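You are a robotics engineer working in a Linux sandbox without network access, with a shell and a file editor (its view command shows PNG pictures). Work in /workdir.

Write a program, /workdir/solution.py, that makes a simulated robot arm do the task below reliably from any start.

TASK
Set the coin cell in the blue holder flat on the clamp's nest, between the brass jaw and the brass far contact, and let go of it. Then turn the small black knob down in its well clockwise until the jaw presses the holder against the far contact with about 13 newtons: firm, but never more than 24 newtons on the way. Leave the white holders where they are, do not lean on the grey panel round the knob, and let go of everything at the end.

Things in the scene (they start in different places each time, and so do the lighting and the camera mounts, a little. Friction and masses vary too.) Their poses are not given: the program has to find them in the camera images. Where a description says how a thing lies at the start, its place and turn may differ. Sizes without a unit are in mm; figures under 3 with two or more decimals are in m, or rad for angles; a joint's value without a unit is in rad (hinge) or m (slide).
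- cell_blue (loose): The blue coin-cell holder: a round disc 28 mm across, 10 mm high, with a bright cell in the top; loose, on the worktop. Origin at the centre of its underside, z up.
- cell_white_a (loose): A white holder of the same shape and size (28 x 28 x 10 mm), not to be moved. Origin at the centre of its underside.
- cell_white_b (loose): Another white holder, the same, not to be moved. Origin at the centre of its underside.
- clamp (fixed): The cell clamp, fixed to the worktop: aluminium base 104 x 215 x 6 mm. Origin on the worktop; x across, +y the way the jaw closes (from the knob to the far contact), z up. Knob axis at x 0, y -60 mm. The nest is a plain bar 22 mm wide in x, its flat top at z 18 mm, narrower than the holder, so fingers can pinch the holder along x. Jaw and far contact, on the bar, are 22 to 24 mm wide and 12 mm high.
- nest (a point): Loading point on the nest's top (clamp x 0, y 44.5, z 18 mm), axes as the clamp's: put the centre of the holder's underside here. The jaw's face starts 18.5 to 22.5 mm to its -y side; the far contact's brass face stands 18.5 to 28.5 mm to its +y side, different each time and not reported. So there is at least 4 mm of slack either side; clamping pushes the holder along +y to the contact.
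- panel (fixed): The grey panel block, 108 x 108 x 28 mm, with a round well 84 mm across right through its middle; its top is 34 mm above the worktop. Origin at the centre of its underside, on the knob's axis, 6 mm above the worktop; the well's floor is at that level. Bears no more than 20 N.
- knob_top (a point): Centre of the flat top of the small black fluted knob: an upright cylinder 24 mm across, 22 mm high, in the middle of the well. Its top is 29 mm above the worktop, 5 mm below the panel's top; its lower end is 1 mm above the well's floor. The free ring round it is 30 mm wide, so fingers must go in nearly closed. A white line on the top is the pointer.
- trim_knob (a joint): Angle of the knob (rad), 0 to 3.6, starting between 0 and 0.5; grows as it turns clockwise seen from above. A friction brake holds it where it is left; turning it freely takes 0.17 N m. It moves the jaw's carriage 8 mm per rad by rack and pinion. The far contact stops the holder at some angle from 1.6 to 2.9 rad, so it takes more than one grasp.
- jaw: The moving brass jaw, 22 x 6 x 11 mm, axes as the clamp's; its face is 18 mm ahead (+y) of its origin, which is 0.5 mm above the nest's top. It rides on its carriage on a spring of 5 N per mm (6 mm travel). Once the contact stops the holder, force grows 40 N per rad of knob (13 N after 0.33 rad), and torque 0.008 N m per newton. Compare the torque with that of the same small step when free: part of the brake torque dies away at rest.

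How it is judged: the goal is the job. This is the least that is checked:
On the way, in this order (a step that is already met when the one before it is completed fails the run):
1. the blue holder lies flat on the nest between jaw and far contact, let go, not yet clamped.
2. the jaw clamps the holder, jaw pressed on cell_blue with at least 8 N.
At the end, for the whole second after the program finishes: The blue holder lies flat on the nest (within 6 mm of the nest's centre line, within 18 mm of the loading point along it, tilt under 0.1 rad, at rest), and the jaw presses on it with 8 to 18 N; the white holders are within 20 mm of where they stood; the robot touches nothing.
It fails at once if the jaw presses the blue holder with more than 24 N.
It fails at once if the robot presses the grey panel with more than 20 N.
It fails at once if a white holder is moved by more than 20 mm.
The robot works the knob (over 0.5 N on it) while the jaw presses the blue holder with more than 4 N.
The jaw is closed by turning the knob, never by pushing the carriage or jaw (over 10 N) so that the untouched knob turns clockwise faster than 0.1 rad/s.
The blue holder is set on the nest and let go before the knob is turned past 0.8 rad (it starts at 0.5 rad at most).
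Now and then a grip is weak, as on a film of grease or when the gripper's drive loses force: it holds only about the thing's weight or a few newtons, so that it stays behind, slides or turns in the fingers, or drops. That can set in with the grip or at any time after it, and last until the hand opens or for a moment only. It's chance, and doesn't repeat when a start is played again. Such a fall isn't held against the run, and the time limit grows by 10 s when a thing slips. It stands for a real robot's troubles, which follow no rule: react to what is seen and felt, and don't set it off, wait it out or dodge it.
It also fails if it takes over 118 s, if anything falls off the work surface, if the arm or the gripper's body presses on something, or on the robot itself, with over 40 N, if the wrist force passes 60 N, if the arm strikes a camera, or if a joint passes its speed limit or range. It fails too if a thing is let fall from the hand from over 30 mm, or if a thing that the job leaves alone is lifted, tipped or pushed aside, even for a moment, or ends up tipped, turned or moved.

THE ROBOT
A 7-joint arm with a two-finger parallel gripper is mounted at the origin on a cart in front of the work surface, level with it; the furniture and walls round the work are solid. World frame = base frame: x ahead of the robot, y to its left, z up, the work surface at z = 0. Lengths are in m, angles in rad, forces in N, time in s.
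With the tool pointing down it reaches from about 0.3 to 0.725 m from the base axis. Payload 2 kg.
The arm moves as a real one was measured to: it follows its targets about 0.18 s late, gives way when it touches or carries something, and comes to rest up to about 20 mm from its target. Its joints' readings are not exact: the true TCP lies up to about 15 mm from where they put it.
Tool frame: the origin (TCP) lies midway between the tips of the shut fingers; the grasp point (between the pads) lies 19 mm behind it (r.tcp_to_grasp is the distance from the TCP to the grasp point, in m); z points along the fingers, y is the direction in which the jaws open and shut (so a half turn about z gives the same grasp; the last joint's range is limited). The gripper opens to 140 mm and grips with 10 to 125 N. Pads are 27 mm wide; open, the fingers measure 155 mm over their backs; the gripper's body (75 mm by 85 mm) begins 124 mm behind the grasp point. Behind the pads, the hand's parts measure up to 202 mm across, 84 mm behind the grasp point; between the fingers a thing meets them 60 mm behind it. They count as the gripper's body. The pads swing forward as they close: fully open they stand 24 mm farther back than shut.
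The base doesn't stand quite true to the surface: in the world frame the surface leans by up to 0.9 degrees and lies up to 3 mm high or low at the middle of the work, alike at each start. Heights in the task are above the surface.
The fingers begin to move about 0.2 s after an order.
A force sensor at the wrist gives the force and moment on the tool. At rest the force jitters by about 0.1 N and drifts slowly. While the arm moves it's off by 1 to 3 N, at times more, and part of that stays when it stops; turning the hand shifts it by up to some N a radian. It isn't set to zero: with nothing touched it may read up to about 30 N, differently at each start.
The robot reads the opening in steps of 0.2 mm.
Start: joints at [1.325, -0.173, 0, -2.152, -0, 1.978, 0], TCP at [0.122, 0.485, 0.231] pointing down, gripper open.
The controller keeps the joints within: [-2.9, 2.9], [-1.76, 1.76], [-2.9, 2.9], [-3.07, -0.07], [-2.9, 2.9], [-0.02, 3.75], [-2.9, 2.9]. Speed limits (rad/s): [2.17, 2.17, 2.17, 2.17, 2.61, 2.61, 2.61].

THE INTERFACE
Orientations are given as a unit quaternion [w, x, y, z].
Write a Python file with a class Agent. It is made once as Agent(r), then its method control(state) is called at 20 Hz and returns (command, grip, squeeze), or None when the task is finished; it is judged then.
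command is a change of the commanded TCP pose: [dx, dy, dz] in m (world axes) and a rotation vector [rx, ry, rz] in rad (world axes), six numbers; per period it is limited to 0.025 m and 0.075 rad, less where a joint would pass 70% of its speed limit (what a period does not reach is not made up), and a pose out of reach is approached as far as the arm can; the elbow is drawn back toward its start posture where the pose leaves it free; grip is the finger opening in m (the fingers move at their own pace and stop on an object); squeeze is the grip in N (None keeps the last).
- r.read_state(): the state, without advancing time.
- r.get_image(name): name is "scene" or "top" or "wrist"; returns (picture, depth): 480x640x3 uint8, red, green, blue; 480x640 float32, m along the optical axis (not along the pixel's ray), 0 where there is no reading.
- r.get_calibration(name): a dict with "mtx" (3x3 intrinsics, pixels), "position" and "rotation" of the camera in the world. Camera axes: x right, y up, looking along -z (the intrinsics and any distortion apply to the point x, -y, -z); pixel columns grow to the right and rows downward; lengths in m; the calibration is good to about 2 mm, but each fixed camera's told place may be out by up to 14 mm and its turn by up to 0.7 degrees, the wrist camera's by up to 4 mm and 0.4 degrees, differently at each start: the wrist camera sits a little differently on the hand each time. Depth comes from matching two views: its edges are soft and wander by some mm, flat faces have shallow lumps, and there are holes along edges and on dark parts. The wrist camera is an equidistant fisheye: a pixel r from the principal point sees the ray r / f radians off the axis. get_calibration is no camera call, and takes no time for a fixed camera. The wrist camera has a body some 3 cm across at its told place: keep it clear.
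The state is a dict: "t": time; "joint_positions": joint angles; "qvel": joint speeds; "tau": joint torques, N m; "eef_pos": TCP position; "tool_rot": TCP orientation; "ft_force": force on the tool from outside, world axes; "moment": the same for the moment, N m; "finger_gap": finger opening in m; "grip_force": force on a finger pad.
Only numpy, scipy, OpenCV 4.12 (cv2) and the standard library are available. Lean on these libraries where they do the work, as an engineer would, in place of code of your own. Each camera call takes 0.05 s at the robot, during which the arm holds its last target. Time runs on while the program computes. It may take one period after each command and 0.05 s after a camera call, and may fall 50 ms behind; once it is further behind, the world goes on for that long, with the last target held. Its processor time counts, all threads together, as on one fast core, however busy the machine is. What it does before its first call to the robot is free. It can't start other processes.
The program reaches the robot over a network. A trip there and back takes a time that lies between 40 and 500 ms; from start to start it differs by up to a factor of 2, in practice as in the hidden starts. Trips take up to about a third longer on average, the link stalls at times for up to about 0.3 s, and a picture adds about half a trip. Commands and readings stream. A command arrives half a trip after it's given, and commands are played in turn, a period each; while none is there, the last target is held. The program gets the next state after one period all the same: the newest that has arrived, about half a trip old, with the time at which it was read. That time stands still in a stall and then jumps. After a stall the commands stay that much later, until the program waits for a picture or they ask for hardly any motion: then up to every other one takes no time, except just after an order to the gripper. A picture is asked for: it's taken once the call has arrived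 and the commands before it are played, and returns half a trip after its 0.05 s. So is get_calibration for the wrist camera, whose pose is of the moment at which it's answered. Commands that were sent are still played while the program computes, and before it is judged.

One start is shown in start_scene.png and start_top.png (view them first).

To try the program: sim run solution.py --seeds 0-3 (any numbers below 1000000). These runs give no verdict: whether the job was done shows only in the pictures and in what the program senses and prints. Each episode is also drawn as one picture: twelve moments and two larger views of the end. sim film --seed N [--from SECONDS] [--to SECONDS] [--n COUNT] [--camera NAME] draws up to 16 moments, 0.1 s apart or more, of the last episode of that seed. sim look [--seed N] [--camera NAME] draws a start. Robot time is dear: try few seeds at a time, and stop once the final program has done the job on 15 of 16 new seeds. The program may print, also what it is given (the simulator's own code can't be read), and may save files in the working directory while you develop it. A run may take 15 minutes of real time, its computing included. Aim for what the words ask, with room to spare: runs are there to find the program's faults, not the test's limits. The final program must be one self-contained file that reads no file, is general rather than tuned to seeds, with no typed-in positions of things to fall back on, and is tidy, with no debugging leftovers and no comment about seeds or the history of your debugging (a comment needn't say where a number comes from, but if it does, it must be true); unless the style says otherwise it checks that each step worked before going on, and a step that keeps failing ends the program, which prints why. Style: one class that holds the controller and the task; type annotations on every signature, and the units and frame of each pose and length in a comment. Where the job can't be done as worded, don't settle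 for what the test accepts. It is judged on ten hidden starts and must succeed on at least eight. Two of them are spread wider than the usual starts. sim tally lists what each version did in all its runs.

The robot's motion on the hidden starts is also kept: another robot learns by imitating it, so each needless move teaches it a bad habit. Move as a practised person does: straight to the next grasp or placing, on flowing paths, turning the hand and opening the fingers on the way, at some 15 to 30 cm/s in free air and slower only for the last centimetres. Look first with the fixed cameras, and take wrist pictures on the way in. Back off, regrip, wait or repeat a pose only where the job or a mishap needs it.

View /workdir/start_scene.png

View /workdir/start_top.png

```bash
cd /workdir; ls -la; sim --help; nproc; python3 -V
```

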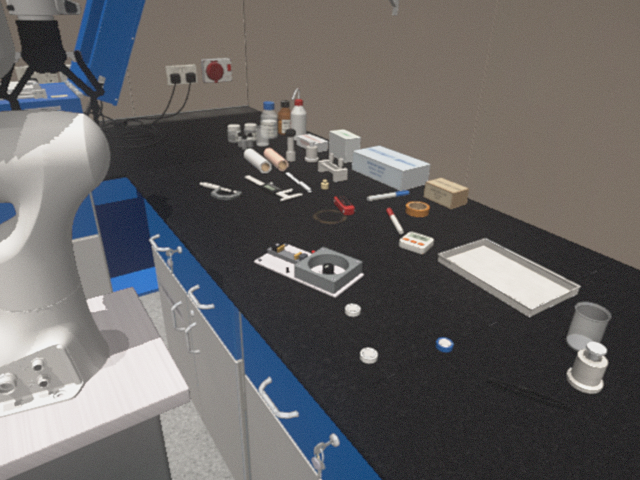

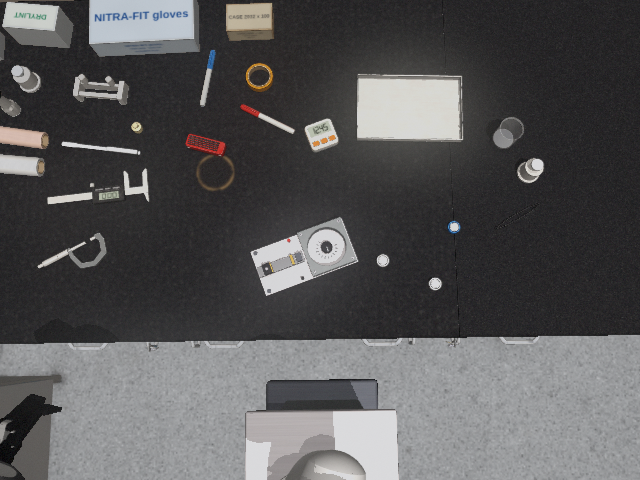

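```text
total 1000
drwxr-xr-x  3 agent agent   4096 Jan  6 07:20 .
drwxr-xr-x 23 root  root    4096 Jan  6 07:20 ..
drwxr-xr-x  2 agent agent   4096 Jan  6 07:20 pics
-rw-r--r--  1 agent agent 528189 Jan  1  1970 start_scene.png
-rw-r--r--  1 agent agent 482334 Jan  1  1970 start_top.png
usage: sim [-h] {run,look,film,tally} ...

positional arguments:
  {run,look,film,tally}

options:
  -h, --help            show this help message and exit
4
Python 3.13.15
```

```bash
cd /workdir; for c in run look film tally; do sim $c --help; done; ls -la pics; python3 -c "import numpy,scipy,cv2;print(numpy.__version__,scipy.__version__,cv2.__version__)"; pip list 2>/dev/null
```

```bash
cd /workdir; python3 -c "
import cv2
a=cv2.imread('start_top.png');cv2.imwrite('/tmp/a.png',cv2.resize(a[200:310,235:385],None,fx=7,fy=7,interpolation=cv2.INTER_CUBIC))
a=cv2.imread('start_scene.png');cv2.imwrite('/tmp/b.png',cv2.resize(a[220:320,235:385],None,fx=7,fy=7,interpolation=cv2.INTER_CUBIC))
"
```

View /tmp/a.png

View /tmp/b.png

```text
usage: sim run [-h] [--seeds SEEDS] [--film] program

positional arguments:
  program

options:
  -h, --help     show this help message and exit
  --seeds SEEDS
  --film
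usage: sim look [-h] [--seed SEED] [--camera CAMERA]

options:
  -h, --help       show this help message and exit
  --seed SEED
  --camera CAMERA
usage: sim film [-h] [--seed SEED] [--from START] [--to STOP] [--n N]
                [--camera CAMERA]

options:
  -h, --help       show this help message and exit
  --seed SEED
  --from START
  --to STOP
  --n N
  --camera CAMERA
usage: sim tally [-h] [program]

positional arguments:
  program

options:
  -h, --help  show this help message and exit
total 8
drwxr-xr-x 2 agent agent 4096 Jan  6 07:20 .
drwxr-xr-x 3 agent agent 4096 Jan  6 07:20 ..
2.3.5 1.16.1 4.12.0
```

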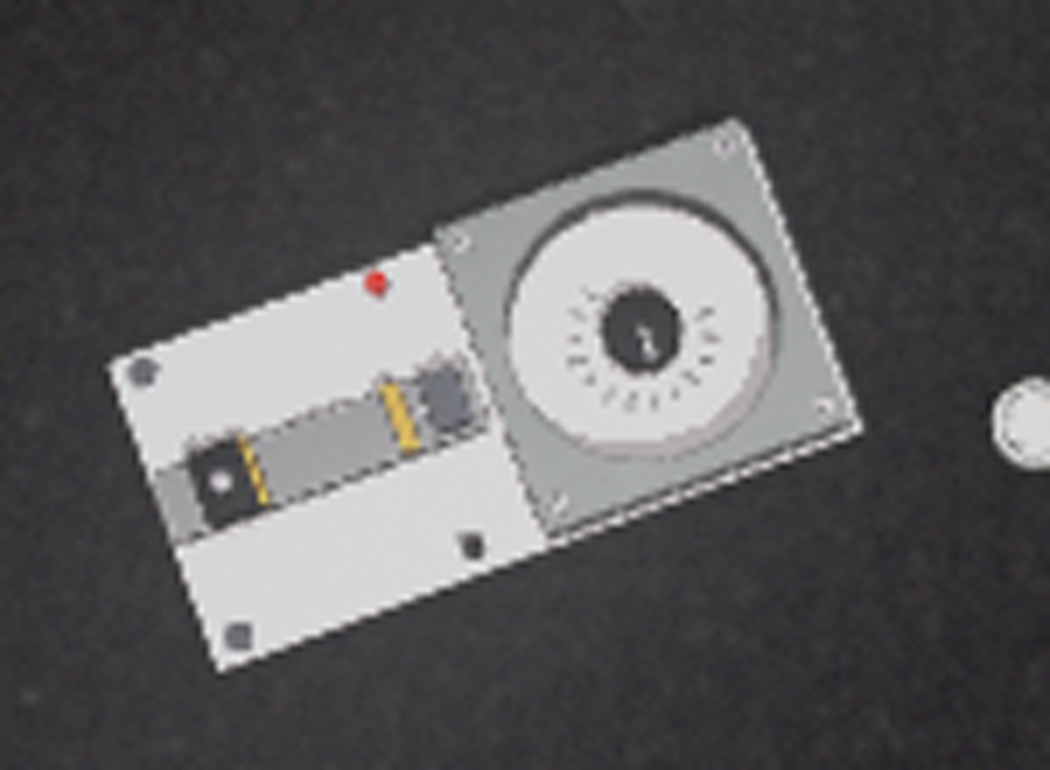

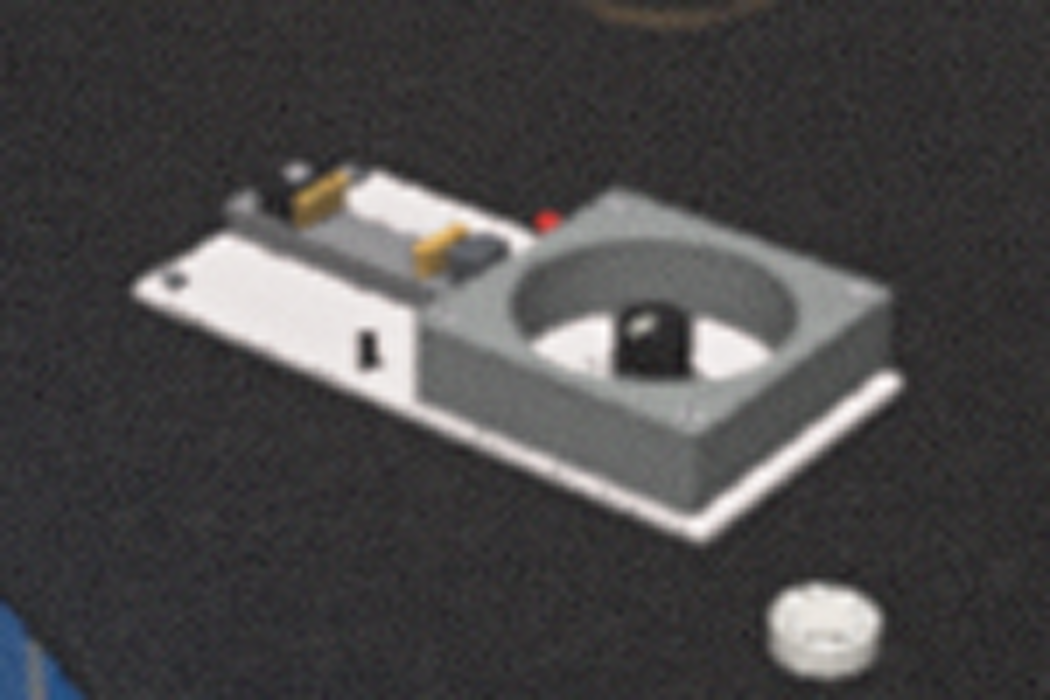

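```bash
cd /workdir; for s in 1 2 3 4 5 6 7 8; do sim look --seed $s --camera top; done; sim look --seed 1 --camera wrist; ls pics
```

```text
picture: /workdir/pics/look_1.png
picture: /workdir/pics/look_2.png
picture: /workdir/pics/look_3.png
picture: /workdir/pics/look_4.png
picture: /workdir/pics/look_5.png
picture: /workdir/pics/look_6.png
picture: /workdir/pics/look_7.png
picture: /workdir/pics/look_8.png
picture: /workdir/pics/look_9.png
look_1.png
look_2.png
look_3.png
look_4.png
look_5.png
look_6.png
look_7.png
look_8.png
look_9.png
```

```bash
cd /workdir; python3 -c "
import cv2,numpy as np
ims=[cv2.imread(f'pics/look_{i}.png') for i in range(1,10)]
print([i.shape for i in ims])
ims=[cv2.resize(i,(640,480)) for i in ims]
cv2.imwrite('/tmp/a.png',np.vstack([np.hstack(ims[i*3:i*3+3]) for i in range(3)]))
"
```

View /tmp/a.png

```text
[(480, 640, 3), (480, 640, 3), (480, 640, 3), (480, 640, 3), (480, 640, 3), (480, 640, 3), (480, 640, 3), (480, 640, 3), (480, 640, 3)]
```

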